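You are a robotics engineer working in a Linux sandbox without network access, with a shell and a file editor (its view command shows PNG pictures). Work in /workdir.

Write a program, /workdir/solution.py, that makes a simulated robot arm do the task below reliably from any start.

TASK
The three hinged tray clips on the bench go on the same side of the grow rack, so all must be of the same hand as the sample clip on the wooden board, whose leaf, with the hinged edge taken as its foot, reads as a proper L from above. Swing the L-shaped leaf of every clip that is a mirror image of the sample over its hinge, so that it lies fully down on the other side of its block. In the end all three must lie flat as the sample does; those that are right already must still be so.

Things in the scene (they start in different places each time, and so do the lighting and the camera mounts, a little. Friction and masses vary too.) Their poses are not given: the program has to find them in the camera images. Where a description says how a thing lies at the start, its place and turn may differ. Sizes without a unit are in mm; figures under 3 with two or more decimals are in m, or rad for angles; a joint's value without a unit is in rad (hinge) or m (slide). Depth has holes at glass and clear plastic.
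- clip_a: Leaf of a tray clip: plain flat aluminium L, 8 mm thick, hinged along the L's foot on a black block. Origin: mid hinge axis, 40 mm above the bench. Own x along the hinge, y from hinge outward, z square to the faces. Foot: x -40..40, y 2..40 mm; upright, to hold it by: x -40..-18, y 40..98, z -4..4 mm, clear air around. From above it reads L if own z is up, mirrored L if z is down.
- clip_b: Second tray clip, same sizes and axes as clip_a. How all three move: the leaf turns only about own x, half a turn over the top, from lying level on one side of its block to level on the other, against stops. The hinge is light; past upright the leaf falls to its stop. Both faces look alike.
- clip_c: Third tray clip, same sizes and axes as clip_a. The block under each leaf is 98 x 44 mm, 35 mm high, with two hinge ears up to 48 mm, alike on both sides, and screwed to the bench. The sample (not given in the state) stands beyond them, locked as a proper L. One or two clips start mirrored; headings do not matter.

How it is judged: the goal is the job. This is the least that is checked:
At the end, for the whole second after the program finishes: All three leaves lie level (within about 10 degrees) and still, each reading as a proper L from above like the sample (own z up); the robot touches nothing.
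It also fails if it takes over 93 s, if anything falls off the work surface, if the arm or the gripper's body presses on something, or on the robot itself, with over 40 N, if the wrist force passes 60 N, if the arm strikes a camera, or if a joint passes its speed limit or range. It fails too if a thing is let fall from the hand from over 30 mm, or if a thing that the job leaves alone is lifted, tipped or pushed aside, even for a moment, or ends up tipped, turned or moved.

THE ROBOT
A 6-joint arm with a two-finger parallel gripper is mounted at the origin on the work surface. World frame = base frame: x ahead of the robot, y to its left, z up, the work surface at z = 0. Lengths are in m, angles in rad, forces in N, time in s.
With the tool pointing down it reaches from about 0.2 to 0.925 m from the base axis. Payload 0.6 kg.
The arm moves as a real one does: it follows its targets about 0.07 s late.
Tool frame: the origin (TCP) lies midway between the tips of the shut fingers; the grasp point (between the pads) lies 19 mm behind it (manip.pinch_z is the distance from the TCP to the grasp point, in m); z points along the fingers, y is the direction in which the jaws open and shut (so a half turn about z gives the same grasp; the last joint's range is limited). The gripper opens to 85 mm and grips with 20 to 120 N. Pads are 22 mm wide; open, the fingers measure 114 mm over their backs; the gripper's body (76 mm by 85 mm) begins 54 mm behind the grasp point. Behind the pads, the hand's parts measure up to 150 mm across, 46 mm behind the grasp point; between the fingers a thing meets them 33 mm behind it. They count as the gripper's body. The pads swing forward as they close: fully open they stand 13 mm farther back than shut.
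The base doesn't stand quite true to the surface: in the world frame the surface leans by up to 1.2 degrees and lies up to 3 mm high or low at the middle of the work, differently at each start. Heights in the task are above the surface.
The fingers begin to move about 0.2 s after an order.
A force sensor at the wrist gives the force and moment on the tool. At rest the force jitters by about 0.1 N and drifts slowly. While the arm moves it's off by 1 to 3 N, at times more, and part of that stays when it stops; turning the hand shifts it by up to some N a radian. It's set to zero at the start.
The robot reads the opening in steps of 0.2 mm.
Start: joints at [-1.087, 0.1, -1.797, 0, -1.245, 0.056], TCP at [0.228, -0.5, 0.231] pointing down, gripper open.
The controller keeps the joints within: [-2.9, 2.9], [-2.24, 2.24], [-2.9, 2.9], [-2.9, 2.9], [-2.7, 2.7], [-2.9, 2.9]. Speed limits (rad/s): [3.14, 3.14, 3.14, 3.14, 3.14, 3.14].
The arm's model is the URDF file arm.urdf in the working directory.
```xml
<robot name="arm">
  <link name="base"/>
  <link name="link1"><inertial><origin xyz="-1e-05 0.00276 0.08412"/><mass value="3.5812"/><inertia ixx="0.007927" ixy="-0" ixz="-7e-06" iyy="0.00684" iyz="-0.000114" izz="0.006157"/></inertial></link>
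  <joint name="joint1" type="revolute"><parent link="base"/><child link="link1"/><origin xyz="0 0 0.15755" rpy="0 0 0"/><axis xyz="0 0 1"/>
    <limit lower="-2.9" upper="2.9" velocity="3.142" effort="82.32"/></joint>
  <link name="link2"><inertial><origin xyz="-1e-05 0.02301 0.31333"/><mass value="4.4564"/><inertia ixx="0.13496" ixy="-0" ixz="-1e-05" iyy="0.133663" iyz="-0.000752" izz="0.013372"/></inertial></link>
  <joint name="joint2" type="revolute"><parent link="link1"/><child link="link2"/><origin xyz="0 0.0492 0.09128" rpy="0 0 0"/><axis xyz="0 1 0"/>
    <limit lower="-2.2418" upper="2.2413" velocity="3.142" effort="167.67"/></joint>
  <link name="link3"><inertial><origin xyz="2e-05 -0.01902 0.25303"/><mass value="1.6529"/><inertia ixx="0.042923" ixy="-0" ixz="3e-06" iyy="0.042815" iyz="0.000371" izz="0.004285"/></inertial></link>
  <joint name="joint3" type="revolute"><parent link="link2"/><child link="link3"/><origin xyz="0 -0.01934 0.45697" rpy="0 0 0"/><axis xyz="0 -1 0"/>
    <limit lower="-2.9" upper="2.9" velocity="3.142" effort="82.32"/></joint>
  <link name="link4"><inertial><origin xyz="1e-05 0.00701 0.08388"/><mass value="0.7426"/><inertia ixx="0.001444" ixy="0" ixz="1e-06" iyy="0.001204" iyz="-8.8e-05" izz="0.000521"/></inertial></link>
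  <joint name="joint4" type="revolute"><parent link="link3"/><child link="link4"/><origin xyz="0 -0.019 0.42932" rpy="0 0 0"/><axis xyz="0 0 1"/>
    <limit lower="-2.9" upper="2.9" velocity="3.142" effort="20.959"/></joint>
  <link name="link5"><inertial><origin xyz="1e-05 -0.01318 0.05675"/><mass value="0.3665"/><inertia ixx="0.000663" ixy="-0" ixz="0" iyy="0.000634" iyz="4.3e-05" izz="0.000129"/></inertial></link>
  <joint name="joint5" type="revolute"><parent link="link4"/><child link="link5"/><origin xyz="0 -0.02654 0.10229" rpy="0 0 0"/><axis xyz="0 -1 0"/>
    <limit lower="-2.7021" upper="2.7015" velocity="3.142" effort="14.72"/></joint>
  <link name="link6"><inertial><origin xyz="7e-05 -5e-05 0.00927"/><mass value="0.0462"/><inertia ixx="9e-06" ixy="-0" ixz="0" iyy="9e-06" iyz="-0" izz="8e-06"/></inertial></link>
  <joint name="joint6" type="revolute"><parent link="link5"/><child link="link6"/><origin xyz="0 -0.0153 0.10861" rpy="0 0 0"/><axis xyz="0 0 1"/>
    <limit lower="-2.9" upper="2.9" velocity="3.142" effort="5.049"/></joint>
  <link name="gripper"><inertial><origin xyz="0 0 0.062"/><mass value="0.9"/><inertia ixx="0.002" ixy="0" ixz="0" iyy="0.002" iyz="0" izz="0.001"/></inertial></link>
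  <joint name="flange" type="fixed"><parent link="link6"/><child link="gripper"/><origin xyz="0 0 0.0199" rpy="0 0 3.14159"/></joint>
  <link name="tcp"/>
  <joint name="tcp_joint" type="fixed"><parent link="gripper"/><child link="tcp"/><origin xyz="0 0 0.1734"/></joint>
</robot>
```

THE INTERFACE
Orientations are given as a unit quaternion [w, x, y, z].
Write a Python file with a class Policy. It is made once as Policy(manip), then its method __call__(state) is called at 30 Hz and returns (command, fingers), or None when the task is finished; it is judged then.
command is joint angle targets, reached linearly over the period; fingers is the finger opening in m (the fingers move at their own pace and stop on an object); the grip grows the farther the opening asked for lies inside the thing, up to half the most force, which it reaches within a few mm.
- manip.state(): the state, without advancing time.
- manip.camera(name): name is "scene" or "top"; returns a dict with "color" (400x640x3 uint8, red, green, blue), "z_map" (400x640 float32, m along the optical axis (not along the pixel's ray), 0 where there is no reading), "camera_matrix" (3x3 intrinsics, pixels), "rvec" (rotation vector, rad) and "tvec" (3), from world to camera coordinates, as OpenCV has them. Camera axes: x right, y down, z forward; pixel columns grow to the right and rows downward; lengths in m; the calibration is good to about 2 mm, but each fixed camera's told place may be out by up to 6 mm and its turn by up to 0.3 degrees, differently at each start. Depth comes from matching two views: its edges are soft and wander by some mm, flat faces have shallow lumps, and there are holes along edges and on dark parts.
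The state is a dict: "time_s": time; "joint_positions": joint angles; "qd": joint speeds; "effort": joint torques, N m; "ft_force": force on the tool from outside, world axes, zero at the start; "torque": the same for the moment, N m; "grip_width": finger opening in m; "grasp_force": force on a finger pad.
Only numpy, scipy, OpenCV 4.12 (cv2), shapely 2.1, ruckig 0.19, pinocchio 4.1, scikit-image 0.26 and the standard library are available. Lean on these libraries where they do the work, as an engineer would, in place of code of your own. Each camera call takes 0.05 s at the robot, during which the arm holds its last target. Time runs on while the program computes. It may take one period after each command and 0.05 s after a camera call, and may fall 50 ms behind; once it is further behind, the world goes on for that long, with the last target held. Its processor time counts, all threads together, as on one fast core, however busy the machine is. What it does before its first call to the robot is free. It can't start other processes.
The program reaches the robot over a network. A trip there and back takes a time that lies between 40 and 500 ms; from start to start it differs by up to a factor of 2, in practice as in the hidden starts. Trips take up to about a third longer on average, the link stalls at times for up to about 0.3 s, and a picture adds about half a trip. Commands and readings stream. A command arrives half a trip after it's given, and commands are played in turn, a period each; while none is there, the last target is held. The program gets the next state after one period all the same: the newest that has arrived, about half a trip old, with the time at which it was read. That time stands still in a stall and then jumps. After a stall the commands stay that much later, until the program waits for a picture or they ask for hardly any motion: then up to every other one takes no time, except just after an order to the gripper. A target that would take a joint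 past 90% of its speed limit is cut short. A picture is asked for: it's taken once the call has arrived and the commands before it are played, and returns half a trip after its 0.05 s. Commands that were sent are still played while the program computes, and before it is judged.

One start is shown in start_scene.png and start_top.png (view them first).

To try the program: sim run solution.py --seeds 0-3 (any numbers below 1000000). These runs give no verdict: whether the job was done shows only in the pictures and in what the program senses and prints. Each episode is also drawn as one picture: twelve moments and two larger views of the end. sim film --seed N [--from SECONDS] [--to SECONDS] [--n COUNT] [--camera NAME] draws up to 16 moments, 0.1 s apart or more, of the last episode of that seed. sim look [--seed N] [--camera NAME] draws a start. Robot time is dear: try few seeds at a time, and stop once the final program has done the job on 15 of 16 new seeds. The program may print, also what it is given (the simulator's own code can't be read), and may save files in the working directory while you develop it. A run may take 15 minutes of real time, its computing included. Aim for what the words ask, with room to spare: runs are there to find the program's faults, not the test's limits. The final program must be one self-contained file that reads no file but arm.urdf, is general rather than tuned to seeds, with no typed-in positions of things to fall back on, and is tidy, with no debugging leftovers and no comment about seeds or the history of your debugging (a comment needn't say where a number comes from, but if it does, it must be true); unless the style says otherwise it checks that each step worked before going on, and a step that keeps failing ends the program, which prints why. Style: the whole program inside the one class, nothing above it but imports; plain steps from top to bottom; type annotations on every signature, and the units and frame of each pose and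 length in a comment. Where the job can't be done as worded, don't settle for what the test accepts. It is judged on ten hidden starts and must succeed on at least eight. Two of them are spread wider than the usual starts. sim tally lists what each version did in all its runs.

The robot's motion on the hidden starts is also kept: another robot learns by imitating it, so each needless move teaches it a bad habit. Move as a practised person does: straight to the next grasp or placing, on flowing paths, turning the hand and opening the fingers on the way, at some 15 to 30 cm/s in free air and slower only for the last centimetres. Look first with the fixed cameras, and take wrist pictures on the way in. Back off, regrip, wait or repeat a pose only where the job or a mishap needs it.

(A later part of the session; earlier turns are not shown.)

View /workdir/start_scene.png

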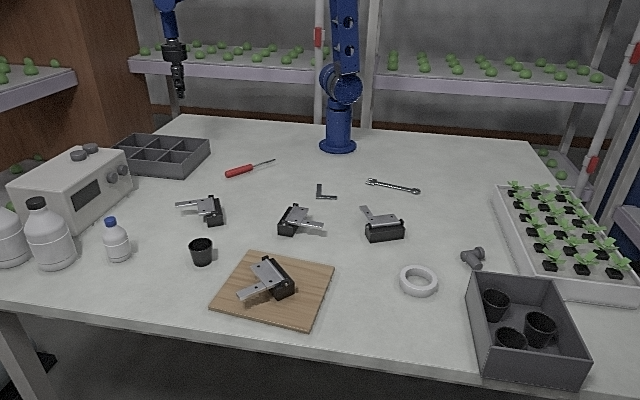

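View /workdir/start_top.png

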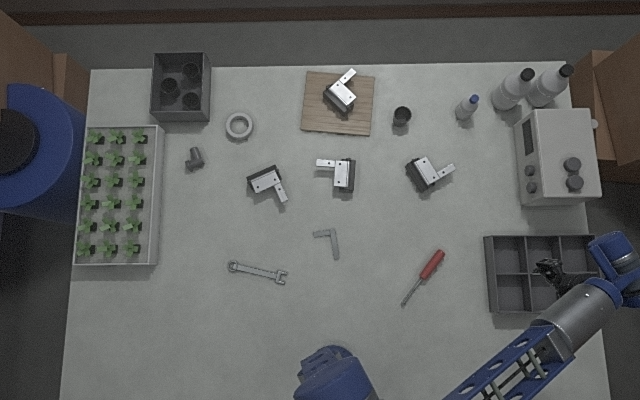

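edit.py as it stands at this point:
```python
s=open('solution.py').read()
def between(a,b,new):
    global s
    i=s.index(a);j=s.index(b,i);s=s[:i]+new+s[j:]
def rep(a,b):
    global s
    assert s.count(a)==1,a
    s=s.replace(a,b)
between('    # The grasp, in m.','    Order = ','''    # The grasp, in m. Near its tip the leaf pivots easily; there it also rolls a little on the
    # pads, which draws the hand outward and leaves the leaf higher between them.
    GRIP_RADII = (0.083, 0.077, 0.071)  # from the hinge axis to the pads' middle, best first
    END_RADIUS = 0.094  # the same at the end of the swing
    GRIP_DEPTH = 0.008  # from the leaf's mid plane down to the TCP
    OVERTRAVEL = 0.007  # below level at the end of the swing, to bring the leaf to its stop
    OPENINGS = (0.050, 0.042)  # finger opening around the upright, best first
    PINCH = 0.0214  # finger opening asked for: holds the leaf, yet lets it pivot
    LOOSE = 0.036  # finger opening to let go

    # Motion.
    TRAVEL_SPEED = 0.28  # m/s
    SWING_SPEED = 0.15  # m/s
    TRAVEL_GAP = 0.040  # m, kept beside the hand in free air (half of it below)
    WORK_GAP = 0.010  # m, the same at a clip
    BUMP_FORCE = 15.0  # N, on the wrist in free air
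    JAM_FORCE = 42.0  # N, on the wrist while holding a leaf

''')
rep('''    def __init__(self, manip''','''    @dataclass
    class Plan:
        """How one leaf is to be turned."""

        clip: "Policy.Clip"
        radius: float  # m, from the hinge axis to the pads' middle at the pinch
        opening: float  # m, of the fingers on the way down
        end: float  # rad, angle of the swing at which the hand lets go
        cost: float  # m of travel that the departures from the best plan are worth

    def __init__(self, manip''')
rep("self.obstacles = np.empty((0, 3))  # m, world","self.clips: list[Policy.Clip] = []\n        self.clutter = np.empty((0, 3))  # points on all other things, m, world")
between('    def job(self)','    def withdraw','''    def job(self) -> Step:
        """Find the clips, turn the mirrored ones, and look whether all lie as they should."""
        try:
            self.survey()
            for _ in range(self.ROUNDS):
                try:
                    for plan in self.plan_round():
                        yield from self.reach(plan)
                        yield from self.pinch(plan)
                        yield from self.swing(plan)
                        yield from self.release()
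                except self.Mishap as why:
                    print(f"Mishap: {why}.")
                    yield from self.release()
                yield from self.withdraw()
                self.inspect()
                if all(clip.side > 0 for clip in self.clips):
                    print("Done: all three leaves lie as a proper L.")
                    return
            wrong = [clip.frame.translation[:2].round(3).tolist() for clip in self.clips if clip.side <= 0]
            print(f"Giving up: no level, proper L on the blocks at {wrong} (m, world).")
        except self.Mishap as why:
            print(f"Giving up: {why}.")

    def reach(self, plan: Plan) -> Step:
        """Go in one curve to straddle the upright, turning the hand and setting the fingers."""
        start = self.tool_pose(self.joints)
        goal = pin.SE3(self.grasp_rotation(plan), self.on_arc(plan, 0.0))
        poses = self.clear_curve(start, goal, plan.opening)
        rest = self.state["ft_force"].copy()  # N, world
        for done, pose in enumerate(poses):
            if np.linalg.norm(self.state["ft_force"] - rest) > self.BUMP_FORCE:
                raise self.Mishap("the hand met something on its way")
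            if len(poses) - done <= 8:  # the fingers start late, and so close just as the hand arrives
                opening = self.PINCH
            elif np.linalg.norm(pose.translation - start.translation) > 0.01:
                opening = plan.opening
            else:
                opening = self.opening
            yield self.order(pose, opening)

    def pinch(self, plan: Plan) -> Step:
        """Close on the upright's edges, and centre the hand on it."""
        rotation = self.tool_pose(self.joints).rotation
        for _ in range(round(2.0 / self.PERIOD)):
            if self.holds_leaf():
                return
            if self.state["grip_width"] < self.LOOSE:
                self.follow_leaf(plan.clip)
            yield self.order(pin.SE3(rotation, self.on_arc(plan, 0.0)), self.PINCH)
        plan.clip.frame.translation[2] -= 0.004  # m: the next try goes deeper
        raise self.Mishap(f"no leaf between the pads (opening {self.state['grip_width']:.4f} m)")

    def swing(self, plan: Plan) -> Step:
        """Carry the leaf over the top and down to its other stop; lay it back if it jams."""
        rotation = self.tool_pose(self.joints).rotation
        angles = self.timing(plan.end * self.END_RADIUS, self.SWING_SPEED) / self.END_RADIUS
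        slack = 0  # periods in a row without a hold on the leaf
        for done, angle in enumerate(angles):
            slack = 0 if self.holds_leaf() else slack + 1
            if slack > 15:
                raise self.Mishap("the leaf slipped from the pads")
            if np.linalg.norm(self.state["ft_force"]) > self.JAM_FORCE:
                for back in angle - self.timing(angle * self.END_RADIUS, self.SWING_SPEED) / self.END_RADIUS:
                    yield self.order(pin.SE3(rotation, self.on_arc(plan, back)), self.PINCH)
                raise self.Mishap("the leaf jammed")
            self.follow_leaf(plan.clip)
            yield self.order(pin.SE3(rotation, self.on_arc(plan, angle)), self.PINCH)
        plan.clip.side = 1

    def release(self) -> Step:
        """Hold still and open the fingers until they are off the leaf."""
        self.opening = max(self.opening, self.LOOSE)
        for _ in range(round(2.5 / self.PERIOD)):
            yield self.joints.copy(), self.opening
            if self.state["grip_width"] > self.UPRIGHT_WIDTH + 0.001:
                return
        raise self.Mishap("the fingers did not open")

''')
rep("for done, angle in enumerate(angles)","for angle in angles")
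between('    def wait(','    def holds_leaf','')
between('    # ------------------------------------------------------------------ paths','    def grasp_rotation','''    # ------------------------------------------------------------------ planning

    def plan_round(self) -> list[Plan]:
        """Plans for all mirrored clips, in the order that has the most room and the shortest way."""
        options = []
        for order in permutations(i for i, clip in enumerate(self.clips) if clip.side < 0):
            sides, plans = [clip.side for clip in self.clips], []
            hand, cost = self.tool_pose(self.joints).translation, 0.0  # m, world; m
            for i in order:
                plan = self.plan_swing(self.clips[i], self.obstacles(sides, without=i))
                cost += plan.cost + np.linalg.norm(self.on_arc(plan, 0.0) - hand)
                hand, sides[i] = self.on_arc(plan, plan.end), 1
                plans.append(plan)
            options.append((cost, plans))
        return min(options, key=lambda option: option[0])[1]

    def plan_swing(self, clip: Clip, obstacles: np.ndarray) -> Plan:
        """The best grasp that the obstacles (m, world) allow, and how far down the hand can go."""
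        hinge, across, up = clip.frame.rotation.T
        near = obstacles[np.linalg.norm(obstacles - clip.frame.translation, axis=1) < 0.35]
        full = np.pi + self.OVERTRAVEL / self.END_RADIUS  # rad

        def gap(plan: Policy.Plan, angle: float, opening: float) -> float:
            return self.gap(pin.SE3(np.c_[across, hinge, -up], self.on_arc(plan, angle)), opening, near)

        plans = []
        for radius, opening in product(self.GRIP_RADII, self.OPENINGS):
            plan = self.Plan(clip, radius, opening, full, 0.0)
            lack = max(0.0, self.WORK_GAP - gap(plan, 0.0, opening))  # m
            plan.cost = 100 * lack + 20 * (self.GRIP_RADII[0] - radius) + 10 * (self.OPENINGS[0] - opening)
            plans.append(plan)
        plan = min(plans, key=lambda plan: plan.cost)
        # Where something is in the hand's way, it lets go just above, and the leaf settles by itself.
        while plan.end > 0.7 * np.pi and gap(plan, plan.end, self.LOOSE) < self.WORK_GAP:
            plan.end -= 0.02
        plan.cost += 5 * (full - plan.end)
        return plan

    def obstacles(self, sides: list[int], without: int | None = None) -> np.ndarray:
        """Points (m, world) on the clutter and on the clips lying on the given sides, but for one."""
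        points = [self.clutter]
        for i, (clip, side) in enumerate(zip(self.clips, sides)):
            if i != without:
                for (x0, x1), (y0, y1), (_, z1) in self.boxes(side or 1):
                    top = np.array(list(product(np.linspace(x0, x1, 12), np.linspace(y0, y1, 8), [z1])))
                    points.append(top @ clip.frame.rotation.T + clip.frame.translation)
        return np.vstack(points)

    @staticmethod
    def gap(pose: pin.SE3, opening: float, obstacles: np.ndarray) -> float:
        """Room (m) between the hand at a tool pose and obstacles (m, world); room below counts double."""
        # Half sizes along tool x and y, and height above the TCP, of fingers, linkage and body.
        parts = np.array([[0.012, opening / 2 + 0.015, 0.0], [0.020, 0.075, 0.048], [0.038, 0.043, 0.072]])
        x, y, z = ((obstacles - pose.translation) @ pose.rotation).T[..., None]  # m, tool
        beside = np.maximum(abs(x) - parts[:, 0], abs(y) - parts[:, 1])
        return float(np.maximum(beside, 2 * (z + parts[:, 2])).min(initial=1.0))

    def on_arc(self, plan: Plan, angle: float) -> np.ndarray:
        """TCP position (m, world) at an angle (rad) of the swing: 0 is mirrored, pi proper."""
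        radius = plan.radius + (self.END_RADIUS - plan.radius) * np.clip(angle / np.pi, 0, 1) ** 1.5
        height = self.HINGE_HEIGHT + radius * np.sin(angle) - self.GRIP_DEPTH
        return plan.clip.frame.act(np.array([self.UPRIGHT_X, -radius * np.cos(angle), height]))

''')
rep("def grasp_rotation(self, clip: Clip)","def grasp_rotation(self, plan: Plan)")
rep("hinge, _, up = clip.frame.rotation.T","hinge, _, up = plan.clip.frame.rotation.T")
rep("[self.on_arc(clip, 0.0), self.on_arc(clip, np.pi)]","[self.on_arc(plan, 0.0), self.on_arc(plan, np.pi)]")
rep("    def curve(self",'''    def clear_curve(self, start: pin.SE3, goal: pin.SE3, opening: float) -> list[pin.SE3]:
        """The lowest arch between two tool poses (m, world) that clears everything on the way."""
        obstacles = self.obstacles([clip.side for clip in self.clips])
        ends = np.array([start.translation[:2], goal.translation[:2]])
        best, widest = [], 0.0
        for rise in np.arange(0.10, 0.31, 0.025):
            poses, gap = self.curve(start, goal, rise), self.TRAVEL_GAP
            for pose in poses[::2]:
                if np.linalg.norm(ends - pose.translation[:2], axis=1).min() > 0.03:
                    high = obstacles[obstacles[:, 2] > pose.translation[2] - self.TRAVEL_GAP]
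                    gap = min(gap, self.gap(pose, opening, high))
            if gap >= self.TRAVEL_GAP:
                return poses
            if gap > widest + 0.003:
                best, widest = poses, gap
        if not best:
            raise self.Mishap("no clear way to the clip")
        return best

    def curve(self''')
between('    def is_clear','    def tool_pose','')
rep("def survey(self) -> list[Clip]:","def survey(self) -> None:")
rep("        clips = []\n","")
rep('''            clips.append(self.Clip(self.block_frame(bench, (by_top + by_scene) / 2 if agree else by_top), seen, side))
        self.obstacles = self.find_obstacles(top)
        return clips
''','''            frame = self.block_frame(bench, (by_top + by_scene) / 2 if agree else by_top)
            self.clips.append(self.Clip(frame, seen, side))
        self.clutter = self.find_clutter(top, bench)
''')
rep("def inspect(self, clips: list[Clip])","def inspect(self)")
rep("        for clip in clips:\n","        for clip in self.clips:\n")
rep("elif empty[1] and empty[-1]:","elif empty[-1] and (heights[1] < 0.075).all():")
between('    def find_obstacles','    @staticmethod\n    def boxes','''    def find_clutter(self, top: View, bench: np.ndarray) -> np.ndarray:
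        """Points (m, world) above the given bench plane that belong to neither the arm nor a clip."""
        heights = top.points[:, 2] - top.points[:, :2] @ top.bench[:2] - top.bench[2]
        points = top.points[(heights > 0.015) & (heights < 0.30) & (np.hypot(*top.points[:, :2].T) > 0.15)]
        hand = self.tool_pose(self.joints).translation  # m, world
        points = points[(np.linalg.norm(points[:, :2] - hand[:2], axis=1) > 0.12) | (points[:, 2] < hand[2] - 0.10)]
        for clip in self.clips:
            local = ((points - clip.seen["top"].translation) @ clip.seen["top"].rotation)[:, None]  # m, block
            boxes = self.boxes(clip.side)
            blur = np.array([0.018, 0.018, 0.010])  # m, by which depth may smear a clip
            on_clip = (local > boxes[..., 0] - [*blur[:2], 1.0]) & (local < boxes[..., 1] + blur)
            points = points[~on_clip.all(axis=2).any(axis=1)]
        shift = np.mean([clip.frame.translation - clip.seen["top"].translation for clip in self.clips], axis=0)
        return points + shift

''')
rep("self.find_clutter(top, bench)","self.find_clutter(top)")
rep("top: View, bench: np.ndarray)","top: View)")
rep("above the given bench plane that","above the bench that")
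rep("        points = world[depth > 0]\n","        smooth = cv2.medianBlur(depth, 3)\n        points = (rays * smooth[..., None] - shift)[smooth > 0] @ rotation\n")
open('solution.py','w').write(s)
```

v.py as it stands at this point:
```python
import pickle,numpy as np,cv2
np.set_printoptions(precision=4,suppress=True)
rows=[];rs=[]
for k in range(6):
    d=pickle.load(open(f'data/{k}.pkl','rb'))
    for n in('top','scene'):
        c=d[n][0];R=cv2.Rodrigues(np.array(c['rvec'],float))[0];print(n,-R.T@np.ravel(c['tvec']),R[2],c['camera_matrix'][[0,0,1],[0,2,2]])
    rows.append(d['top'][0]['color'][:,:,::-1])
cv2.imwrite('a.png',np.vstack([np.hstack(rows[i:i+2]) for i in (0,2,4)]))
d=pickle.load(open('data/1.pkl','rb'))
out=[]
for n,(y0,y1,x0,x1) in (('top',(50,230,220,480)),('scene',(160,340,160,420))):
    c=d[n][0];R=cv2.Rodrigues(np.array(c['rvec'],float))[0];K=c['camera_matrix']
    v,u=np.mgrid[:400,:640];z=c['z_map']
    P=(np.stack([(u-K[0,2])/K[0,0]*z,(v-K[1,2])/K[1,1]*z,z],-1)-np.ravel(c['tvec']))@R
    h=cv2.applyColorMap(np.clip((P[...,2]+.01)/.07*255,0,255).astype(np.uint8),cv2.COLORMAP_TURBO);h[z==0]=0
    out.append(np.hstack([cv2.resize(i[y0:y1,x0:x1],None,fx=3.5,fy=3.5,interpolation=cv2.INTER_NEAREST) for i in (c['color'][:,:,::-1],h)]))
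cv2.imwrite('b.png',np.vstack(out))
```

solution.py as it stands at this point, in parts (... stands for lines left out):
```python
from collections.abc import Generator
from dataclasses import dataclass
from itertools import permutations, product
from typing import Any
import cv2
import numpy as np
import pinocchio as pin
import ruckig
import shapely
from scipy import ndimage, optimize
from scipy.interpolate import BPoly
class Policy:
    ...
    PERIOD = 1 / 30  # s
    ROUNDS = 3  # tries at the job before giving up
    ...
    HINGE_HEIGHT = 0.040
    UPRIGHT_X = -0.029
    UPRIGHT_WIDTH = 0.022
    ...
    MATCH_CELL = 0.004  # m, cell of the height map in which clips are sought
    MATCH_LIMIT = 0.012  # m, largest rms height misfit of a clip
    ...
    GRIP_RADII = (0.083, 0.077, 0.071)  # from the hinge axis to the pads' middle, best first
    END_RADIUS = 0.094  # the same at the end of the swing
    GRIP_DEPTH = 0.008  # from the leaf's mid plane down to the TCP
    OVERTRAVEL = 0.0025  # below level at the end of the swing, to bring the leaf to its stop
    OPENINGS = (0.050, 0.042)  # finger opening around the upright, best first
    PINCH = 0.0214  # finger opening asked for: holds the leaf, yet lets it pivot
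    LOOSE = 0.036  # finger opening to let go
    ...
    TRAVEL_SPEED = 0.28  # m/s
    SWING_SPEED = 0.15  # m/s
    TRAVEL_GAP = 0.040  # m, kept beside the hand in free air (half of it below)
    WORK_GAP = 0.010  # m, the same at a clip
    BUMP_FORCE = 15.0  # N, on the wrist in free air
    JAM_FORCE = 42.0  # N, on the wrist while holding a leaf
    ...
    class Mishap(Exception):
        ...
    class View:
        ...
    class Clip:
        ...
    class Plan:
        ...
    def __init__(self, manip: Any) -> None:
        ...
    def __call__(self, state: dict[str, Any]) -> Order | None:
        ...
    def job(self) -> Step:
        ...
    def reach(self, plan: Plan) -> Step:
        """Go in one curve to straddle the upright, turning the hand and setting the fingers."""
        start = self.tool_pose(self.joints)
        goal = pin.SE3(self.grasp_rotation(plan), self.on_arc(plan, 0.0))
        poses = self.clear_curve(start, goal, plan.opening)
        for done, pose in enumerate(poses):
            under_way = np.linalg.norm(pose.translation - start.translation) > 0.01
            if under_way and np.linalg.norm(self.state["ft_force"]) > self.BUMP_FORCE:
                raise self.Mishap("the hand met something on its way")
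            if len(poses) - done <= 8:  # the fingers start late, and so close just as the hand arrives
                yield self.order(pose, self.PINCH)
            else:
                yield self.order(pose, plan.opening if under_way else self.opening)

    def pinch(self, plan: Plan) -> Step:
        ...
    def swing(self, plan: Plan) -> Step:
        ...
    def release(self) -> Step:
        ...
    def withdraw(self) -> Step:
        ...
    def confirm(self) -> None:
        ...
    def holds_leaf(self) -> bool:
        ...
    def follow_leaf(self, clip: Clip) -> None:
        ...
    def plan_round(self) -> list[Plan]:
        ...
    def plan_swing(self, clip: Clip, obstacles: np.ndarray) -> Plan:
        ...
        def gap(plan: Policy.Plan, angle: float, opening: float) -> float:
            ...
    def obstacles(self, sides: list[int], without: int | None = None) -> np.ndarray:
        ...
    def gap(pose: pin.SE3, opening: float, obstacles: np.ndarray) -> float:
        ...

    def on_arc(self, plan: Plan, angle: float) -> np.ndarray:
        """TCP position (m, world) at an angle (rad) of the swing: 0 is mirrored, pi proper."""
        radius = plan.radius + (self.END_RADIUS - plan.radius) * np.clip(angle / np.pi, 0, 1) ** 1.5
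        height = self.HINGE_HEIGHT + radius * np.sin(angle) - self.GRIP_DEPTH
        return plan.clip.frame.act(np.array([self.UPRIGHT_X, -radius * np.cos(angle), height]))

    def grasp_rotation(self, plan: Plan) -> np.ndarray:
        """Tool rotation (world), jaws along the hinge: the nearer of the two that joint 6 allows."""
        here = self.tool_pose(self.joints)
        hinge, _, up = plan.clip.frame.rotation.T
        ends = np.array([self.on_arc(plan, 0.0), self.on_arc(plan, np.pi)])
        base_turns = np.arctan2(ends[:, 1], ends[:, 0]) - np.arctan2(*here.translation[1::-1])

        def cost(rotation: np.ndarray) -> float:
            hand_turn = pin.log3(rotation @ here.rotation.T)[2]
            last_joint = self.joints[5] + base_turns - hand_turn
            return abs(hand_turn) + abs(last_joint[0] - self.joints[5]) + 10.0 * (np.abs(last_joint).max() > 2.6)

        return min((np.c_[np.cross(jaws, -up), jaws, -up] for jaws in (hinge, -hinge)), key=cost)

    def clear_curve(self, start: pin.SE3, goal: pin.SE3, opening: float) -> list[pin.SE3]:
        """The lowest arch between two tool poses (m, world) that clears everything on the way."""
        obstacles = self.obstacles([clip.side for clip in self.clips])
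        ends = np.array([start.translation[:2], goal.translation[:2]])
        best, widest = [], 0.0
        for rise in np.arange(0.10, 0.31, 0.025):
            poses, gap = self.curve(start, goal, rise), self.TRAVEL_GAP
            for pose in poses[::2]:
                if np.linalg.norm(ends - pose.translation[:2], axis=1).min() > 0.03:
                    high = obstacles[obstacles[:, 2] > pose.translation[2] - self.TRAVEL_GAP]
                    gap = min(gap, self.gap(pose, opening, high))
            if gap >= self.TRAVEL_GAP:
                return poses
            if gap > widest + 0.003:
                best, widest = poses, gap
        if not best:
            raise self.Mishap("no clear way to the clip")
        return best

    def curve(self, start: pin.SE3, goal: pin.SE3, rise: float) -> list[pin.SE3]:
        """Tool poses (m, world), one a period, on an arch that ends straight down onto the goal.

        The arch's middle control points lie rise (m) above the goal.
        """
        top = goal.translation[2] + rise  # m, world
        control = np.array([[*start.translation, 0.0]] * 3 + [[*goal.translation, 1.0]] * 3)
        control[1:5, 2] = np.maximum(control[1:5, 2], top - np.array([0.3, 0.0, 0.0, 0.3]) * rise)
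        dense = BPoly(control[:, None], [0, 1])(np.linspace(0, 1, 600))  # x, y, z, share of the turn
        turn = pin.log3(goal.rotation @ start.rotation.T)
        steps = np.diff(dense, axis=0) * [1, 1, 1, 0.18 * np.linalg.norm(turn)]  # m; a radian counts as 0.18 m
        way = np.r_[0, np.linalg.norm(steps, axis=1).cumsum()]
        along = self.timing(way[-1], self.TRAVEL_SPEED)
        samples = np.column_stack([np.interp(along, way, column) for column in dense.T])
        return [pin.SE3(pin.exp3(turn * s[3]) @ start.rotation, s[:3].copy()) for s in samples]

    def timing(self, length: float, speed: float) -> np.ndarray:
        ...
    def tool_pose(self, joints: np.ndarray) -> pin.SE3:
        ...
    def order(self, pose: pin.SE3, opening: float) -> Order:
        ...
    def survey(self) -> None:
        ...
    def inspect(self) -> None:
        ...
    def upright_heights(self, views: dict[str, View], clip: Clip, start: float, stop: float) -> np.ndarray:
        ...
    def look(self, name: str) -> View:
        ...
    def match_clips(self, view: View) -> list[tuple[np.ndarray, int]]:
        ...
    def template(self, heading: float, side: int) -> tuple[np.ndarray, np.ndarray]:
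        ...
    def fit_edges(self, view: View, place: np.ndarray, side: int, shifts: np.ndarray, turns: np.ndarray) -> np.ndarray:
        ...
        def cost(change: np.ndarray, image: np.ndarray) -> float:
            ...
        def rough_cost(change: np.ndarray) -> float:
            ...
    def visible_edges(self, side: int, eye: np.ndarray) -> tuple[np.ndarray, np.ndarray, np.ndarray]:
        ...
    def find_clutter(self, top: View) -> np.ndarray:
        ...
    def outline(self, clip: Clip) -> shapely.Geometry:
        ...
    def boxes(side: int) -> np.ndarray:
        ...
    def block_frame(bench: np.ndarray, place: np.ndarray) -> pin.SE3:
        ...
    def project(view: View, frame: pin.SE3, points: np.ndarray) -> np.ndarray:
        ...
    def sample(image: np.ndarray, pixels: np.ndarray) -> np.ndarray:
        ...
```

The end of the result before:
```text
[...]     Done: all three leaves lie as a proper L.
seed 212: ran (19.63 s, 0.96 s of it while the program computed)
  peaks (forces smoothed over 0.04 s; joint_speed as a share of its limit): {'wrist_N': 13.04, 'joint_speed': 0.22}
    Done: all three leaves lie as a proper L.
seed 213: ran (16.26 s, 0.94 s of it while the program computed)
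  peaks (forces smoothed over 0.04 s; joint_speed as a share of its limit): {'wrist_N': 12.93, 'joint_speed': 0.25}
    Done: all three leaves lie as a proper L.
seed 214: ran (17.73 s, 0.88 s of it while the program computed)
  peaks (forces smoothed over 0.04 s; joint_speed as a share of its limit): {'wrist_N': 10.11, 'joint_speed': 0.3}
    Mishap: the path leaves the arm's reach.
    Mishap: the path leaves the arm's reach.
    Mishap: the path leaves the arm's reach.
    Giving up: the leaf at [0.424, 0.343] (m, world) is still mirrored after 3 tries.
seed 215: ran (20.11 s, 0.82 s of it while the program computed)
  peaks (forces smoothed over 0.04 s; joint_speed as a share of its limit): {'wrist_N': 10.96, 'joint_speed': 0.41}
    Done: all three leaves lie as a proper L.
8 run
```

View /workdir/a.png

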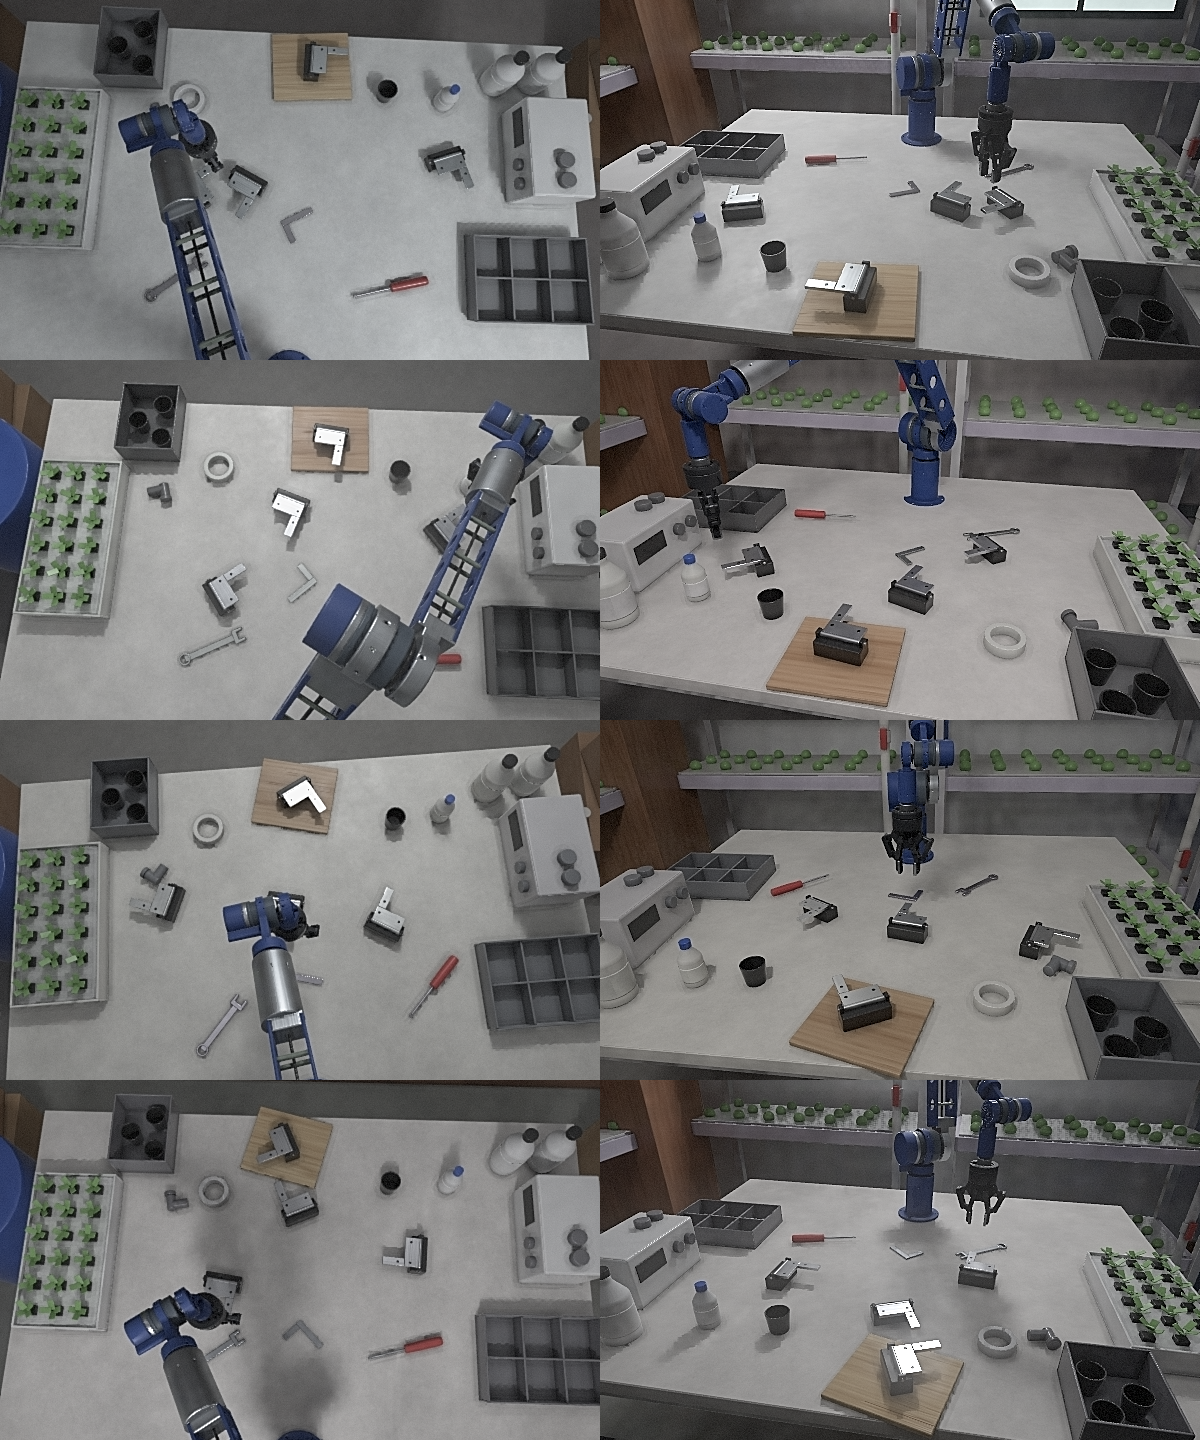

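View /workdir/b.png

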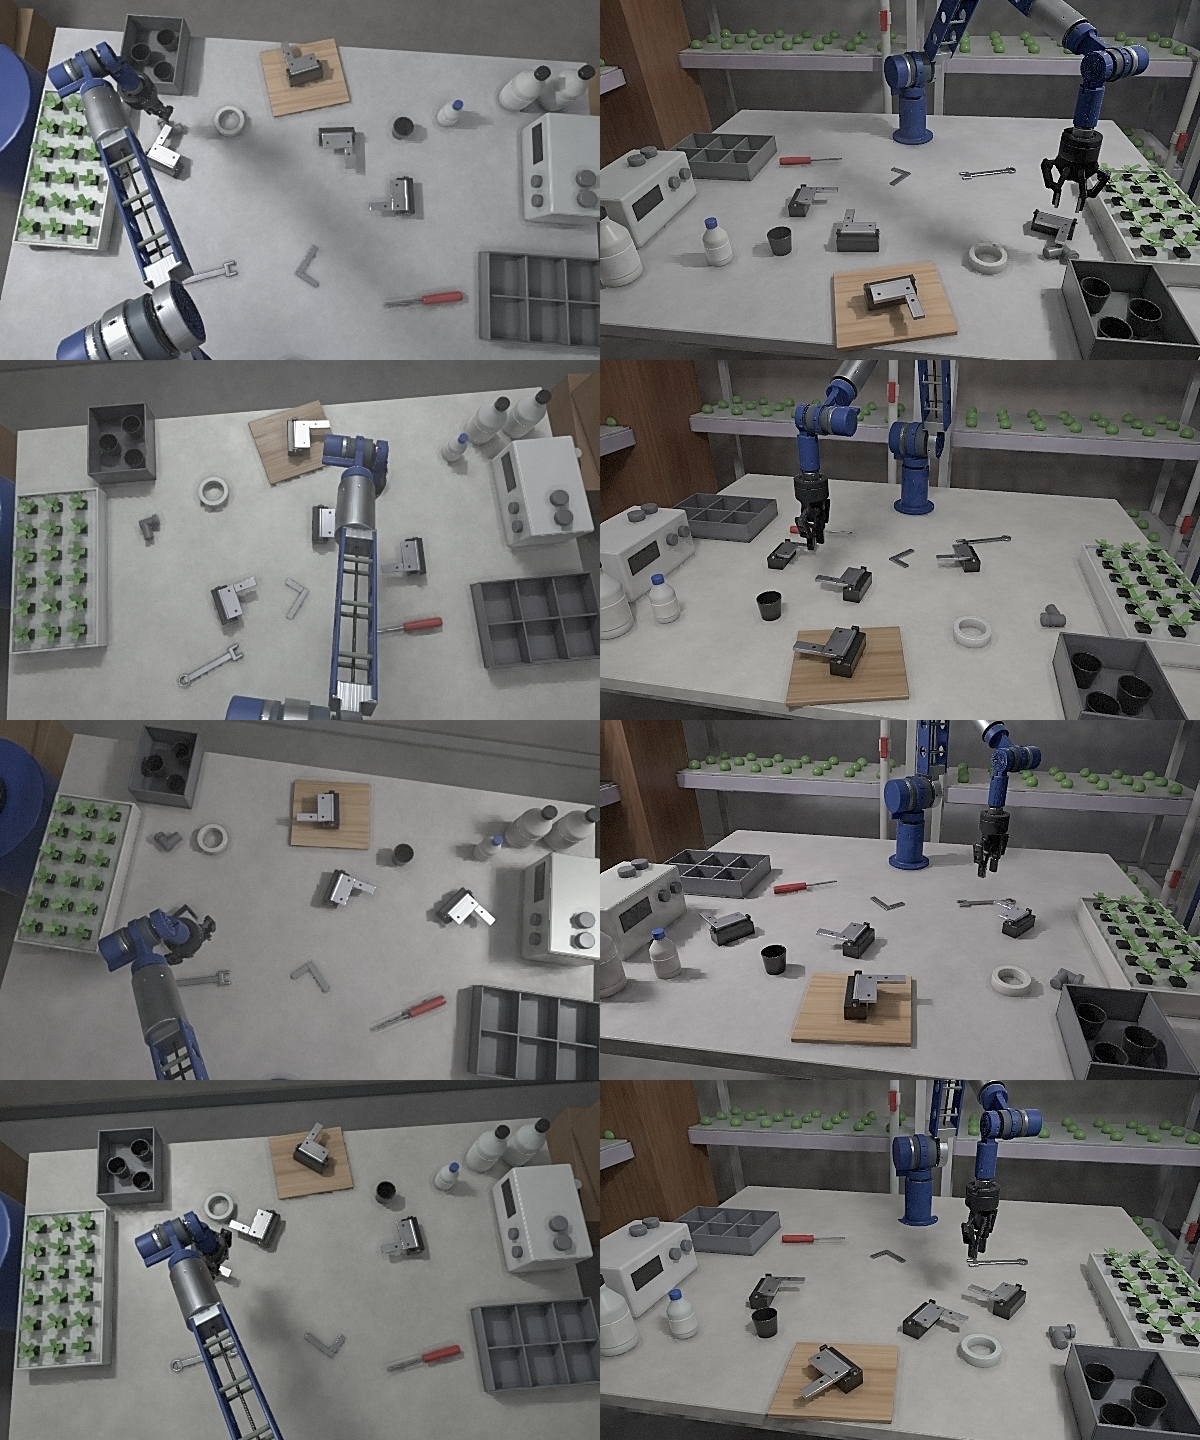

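```bash
cd /workdir; cp solution.py old.py; cat > edit7.py <<'E'
exec(open('edit.py').read().split("between('    # The grasp")[0])
between("    def grasp_rotation","    def clear_curve",'''    def grasp_turn(self, plan: Plan) -> tuple[np.ndarray, float]:
        """Tool rotation (world) with the jaws along the hinge, and the turn (rad about world z) to it.

        Of the turns, half a circle apart, this is the smallest that keeps joint 6 well in its range.
        """
        here = self.tool_pose(self.joints)
        hinge, _, up = plan.clip.frame.rotation.T
        ends = np.array([self.on_arc(plan, 0.0), self.on_arc(plan, np.pi)])
        base_turns = np.arctan2(ends[:, 1], ends[:, 0]) - np.arctan2(*here.translation[1::-1])
        to_hinge = np.arctan2(hinge[1], hinge[0]) - np.arctan2(*here.rotation[1::-1, 1])

        def cost(halves: int) -> float:
            turn = to_hinge + halves * np.pi
            last_joint = self.joints[5] + base_turns - turn  # rad, at both ends of the swing
            winding = np.abs(last_joint).max()
            return abs(turn) + abs(last_joint[0] - self.joints[5]) + 0.5 * winding + 20.0 * (winding > 2.5)

        halves = min(range(-4, 5), key=cost)
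        jaws = -hinge if halves % 2 else hinge
        return np.c_[np.cross(jaws, -up), jaws, -up], to_hinge + halves * np.pi

''')
rep("""        goal = pin.SE3(self.grasp_rotation(plan), self.on_arc(plan, 0.0))
        poses = self.clear_curve(start, goal, plan.opening)""","""        rotation, turn = self.grasp_turn(plan)
        poses = self.clear_curve(start, pin.SE3(rotation, self.on_arc(plan, 0.0)), turn, plan.opening)""")
rep("goal: pin.SE3, opening: float)","goal: pin.SE3, turn: float, opening: float)")
rep("self.curve(start, goal, rise)","self.curve(start, goal, turn, rise)")
rep("goal: pin.SE3, rise: float)","goal: pin.SE3, turn: float, rise: float)")
rep("The arch's middle control points lie rise (m) above the goal.","The hand turns by turn (rad about world z); the middle control points lie rise (m) above the goal.")
rep("        turn = pin.log3(goal.rotation @ start.rotation.T)\n","")
rep("0.18 * np.linalg.norm(turn)","0.18 * abs(turn)")
rep("        return [pin.SE3(pin.exp3(turn * s[3]) @ start.rotation, s[:3].copy()) for s in samples]","""        spin = np.array([0.0, 0.0, turn])  # rad, world
        lean = pin.log3(pin.exp3(-spin) @ goal.rotation @ start.rotation.T)  # rad, what the turn leaves over
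        return [pin.SE3(pin.exp3(spin * s[3]) @ pin.exp3(lean * s[3]) @ start.rotation, s[:3].copy()) for s in samples]""")
open('solution.py','w').write(s)
E
python edit7.py; awk 'length>120' solution.py; cat > fuzz.py <<'E'
import pickle,sys,numpy as np,pinocchio as pin,importlib
Policy=importlib.import_module(sys.argv[1]).Policy
d=pickle.load(open('data/1.pkl','rb'))
class M:
    def state(s):return d['state']
P=Policy(M());q0=P.joints.copy();rng=np.random.default_rng(0);bad=0;st=[]
P.holds_leaf=lambda:True;P.follow_leaf=lambda c:None
for n in range(600):
    while True:
        xy=np.c_[rng.uniform(.3,.72,3),rng.uniform(-.46,.46,3)]
        if min(np.linalg.norm(xy[i]-xy[i-1]) for i in range(3))>.12:break
    b=np.r_[rng.uniform(-.015,.015,2),0];P.joints=q0.copy();P.opening=.085
    P.clips=[P.Clip(P.block_frame(b,np.r_[p,rng.uniform(-3.2,6.4)]),{},s) for p,s in zip(xy,(-1,-1,1))];Q=[]
    try:
        for p in P.plan_round():
            Q+=[o[0] for o in P.reach(p)];T=P.tool_pose(P.joints)
            assert abs(T.rotation[:,1]@p.clip.frame.rotation[:,0])>.99999 and np.allclose(T.translation,P.on_arc(p,0),atol=1e-5)
            Q+=[o[0] for o in P.swing(p)]
        Q+=[o[0] for o in P.withdraw()];Q=np.array(Q);st.append([*abs(Q).max(0),abs(np.diff(Q,axis=0)).max()*30,len(Q)/30])
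    except P.Mishap as e:bad+=1;print(e,xy.round(2).tolist(),P.joints.round(2)) if sys.argv[1]!='old' else 0
print(sys.argv[1],'bad',bad,np.max(st,0).round(2),np.mean(st,0).round(2))
E
export OMP_NUM_THREADS=1; python fuzz.py old & python fuzz.py solution; wait
```

```text
old bad 0 [ 1.16  1.16  2.68  0.03  1.54  2.83  1.7  14.63] [1.090e+00 6.400e-01 2.240e+00 1.000e-02 1.260e+00 1.390e+00 9.200e-01
 1.229e+01]
solution bad 0 [ 1.16  1.16  2.68  0.03  1.54  2.45  1.69 14.63] [1.09e+00 6.40e-01 2.24e+00 1.00e-02 1.26e+00 1.33e+00 9.10e-01 1.23e+01]
```

```bash
cd /workdir; rm -f logs/* data/r*; cat solution.py wrap.txt > dev.py; sim run dev.py --seeds 214 | grep -v drawn; python - <<'E'
import pickle,glob,numpy as np,old,solution
d=pickle.load(open(glob.glob('data/r*')[0],'rb'))
class M:
    def state(s):return d['state']
    def camera(s,n):return d[n][0]
for m in(old,solution):
    P=m.Policy(M());P.survey();P.holds_leaf=lambda:True;P.follow_leaf=lambda c:None
    try:
        for p in P.plan_round():
            list(P.reach(p));print(P.joints.round(2));list(P.swing(p));print(P.joints.round(2))
    except P.Mishap as e:print(m.__name__,e,P.joints.round(2))
E
```

```text
seed 214: ran (20.77 s, 0.84 s of it while the program computed)
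  peaks (forces smoothed over 0.04 s; joint_speed as a share of its limit): {'wrist_N': 10.05, 'joint_speed': 0.3}
  printed:
    Done: all three leaves lie as a proper L.
    log 52726 [[44, 41], [0, 0], [40, 43], [46, 44], [2, -1], [43, 40], [41, 43], [8, 1], [43, 41]]
1 run
[-0.45  0.68 -1.43  0.02 -1.03  1.78]
[-0.69  0.67 -1.47  0.02 -1.01  1.54]
old the path leaves the arm's reach [ 0.67  0.01 -2.19  0.01 -0.92  2.88]
[-0.45  0.68 -1.43  0.02 -1.03  1.78]
[-0.69  0.67 -1.47  0.02 -1.01  1.54]
[ 0.76  0.14 -2.18  0.   -0.8  -0.17]
[ 0.81  0.46 -1.76  0.   -0.9  -0.12]
```

```bash
cd /workdir; (sim run solution.py --seeds 300-307; sim run solution.py --seeds 308-315) | grep -v printed | tee out.txt | grep -v drawn | sed 's/peaks (.*): //'; python - <<'E'
import cv2,re,numpy as np
f=re.findall(r'picture: (\S+)',open('out.txt').read());t=[cv2.imread(x)[675:] for x in f]
t=[np.hstack([x[50:330,70:520],x[110:390,660:1150]]) for x in t]
for n,k in(('a',0),('b',8)):cv2.imwrite(n+'.png',np.vstack([np.hstack(t[i:i+2]) for i in range(k,k+8,2)]))
E
```

View /workdir/a.png

View /workdir/b.png

```text
seed 300: ran (13.44 s, 0.89 s of it while the program computed)
  {'wrist_N': 7.25, 'joint_speed': 0.26}
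    Done: all three leaves lie as a proper L.
seed 301: ran (10.38 s, 0.86 s of it while the program computed)
  {'wrist_N': 8.23, 'joint_speed': 0.38}
    Done: all three leaves lie as a proper L.
seed 302: ran (12.47 s, 0.88 s of it while the program computed)
  {'wrist_N': 7.57, 'joint_speed': 0.19}
    Done: all three leaves lie as a proper L.
seed 303: ran (18.67 s, 0.88 s of it while the program computed)
  {'wrist_N': 11.26, 'joint_speed': 0.21}
    Done: all three leaves lie as a proper L.
seed 304: ran (12.57 s, 0.86 s of it while the program computed)
  {'wrist_N': 6.83, 'joint_speed': 0.17}
    Done: all three leaves lie as a proper L.
seed 305: ran (11.71 s, 0.88 s of it while the program computed)
  {'wrist_N': 14.75, 'joint_speed': 0.17}
    Done: all three leaves lie as a proper L.
seed 306: ran (13.18 s, 0.85 s of it while the program computed)
  {'wrist_N': 6.4, 'joint_speed': 0.19}
    Done: all three leaves lie as a proper L.
seed 307: ran (19.62 s, 0.84 s of it while the program computed)
  {'wrist_N': 9.75, 'joint_speed': 0.3}
    Done: all three leaves lie as a proper L.
8 run
seed 308: ran (18.27 s, 0.91 s of it while the program computed)
  {'wrist_N': 7.36, 'joint_speed': 0.18}
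    Done: all three leaves lie as a proper L.
seed 309: ran (18.18 s, 0.9 s of it while the program computed)
  {'wrist_N': 18.39, 'joint_speed': 0.36}
    Done: all three leaves lie as a proper L.
seed 310: ran (18.62 s, 0.89 s of it while the program computed)
  {'wrist_N': 10.12, 'joint_speed': 0.35}
    Done: all three leaves lie as a proper L.
seed 311: ran (18.82 s, 0.91 s of it while the program computed)
  {'wrist_N': 13.59, 'joint_speed': 0.21}
    Done: all three leaves lie as a proper L.
seed 312: ran (12.57 s, 0.9 s of it while the program computed)
  {'wrist_N': 13.35, 'joint_speed': 0.22}
    Done: all three leaves lie as a proper L.
seed 313: ran (18.21 s, 0.88 s of it while the program computed)
  {'wrist_N': 11.2, 'joint_speed': 0.29}
    Done: all three leaves lie as a proper L.
seed 314: ran (17.92 s, 0.91 s of it while the program computed)
  {'wrist_N': 6.31, 'joint_speed': 0.22}
    Done: all three leaves lie as a proper L.
seed 315: ran (18.97 s, 0.88 s of it while the program computed)
  {'wrist_N': 14.94, 'joint_speed': 0.23}
    Done: all three leaves lie as a proper L.
8 run
```

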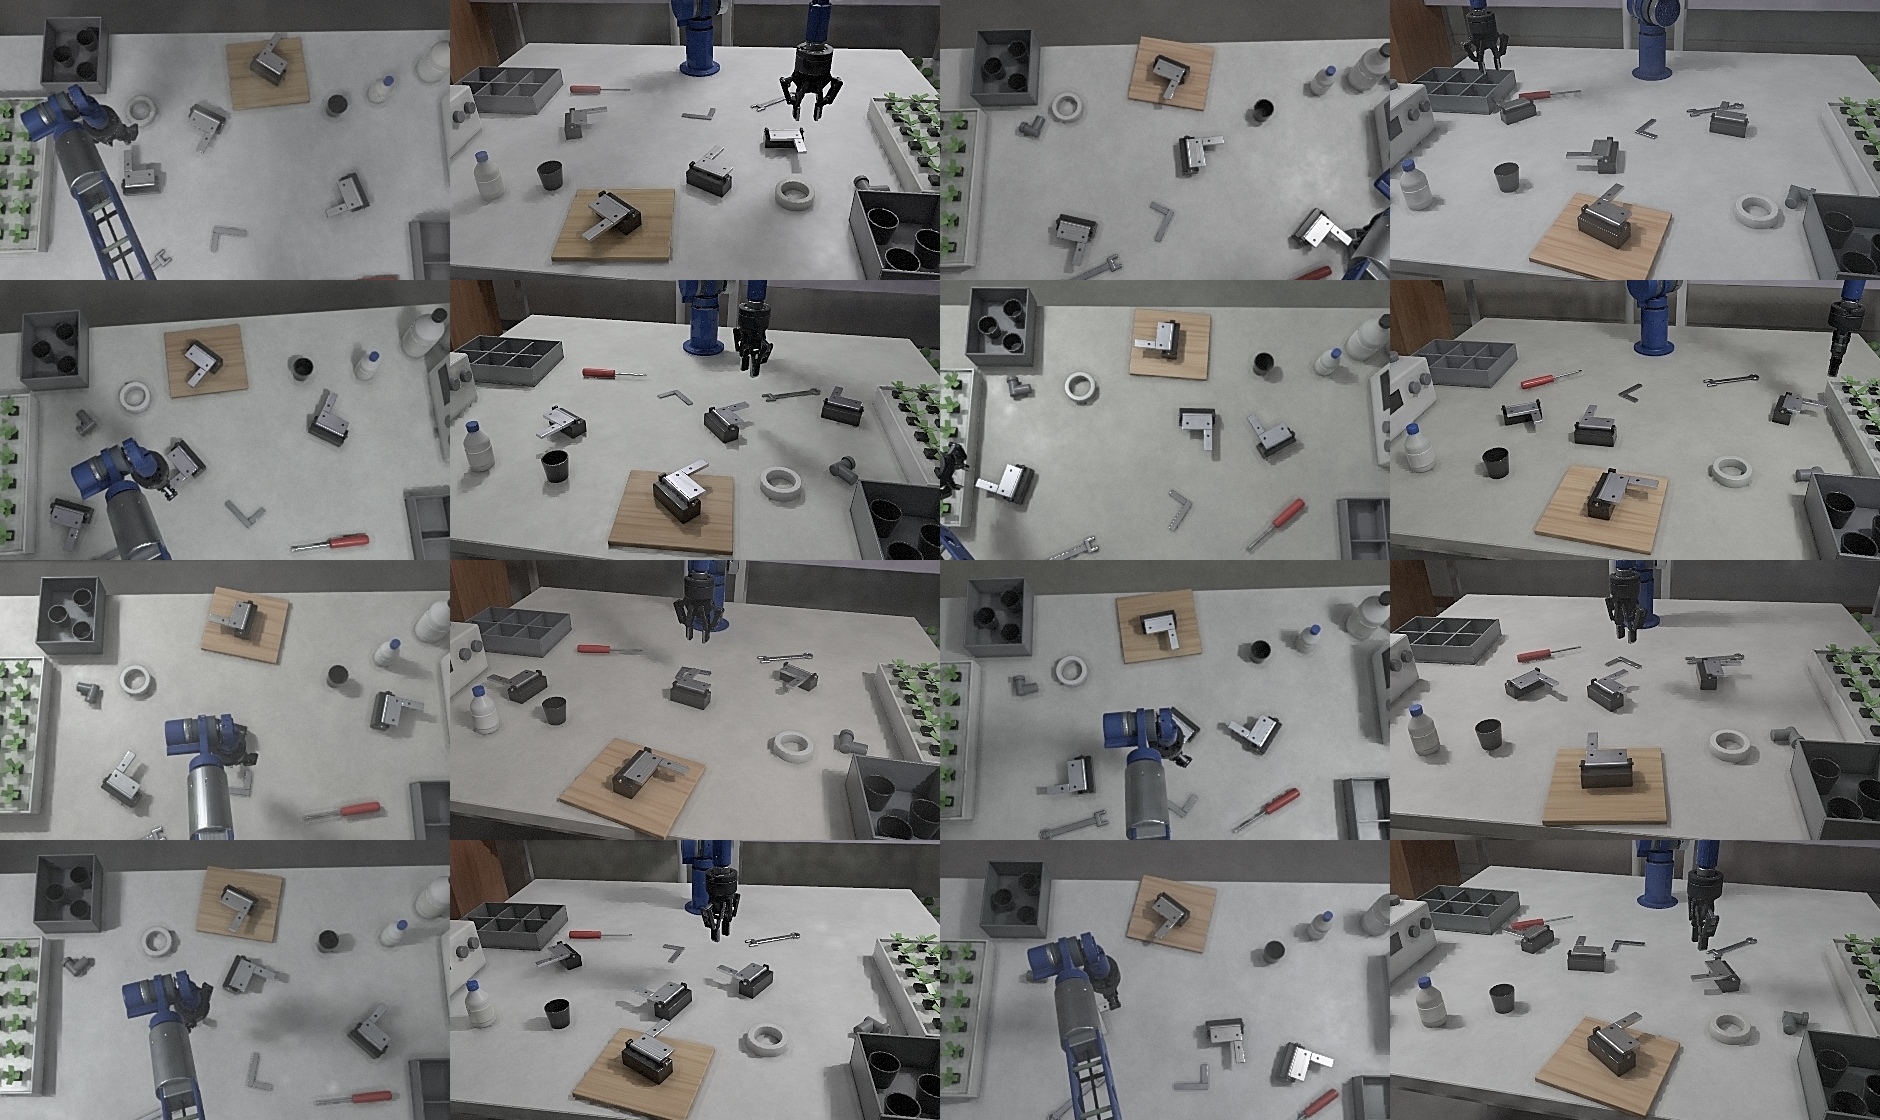

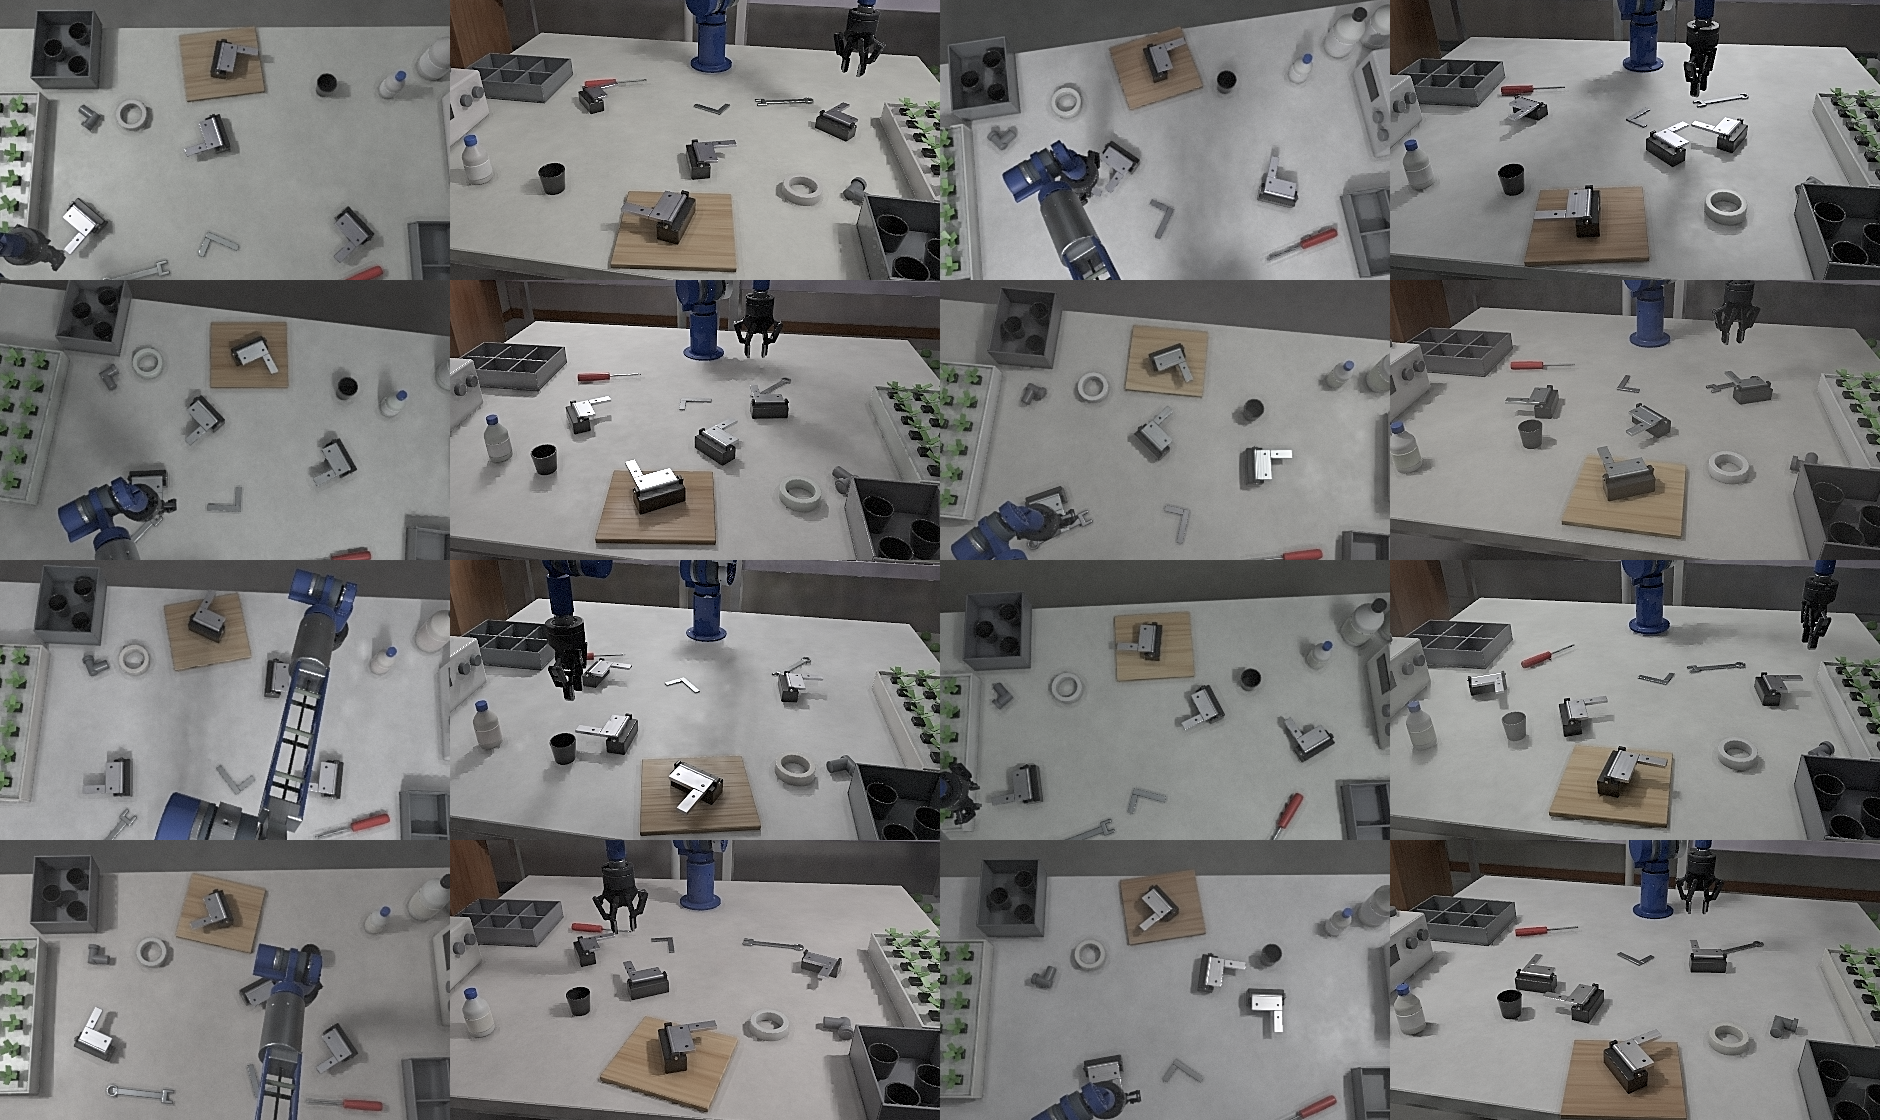

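```bash
cd /workdir; rm -rf data logs __pycache__ edit*.py exp.py expw.txt d1.py d2.py dev.py old.py wrap.txt probe.py v.py vis.py vis2.py show.py sheet.py tight.py cl.py chk.py m.py fuzz.py offline.py out.txt a.png b.png *.pkl; ls; sim tally | tail -8; grep -n -i -e seed -e debug solution.py
```

```text
arm.urdf
pics
solution.py
start_scene.png
start_top.png
version 8, d2.py: 1 runs, on seeds 4; peak wrist force 14 N, highest fall 0 mm, largest shift of a thing to be left alone 0 mm
version 9, d2.py: 1 runs, on seeds 12; peak wrist force 16 N, highest fall 0 mm, largest shift of a thing to be left alone 0 mm
version 10, dev.py: 1 runs, on seeds 16; peak wrist force 11 N, highest fall 0 mm, largest shift of a thing to be left alone 0 mm
version 11, dev.py: 8 runs, on seeds 100-107; peak wrist force 28 N, highest fall 0 mm, largest shift of a thing to be left alone 0 mm
version 12, dev.py: 9 runs, on seeds 105,200-207; peak wrist force 16 N, highest fall 0 mm, largest shift of a thing to be left alone 0 mm
version 13, solution.py: 8 runs, on seeds 208-215; peak wrist force 18 N, highest fall 0 mm, largest shift of a thing to be left alone 0 mm
version 14, dev.py: 1 runs, on seeds 214; peak wrist force 10 N, highest fall 0 mm, largest shift of a thing to be left alone 0 mm
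version 15, solution.py as it stands: 16 runs, on seeds 300-315; peak wrist force 18 N, highest fall 0 mm, largest shift of a thing to be left alone 0 mm
```

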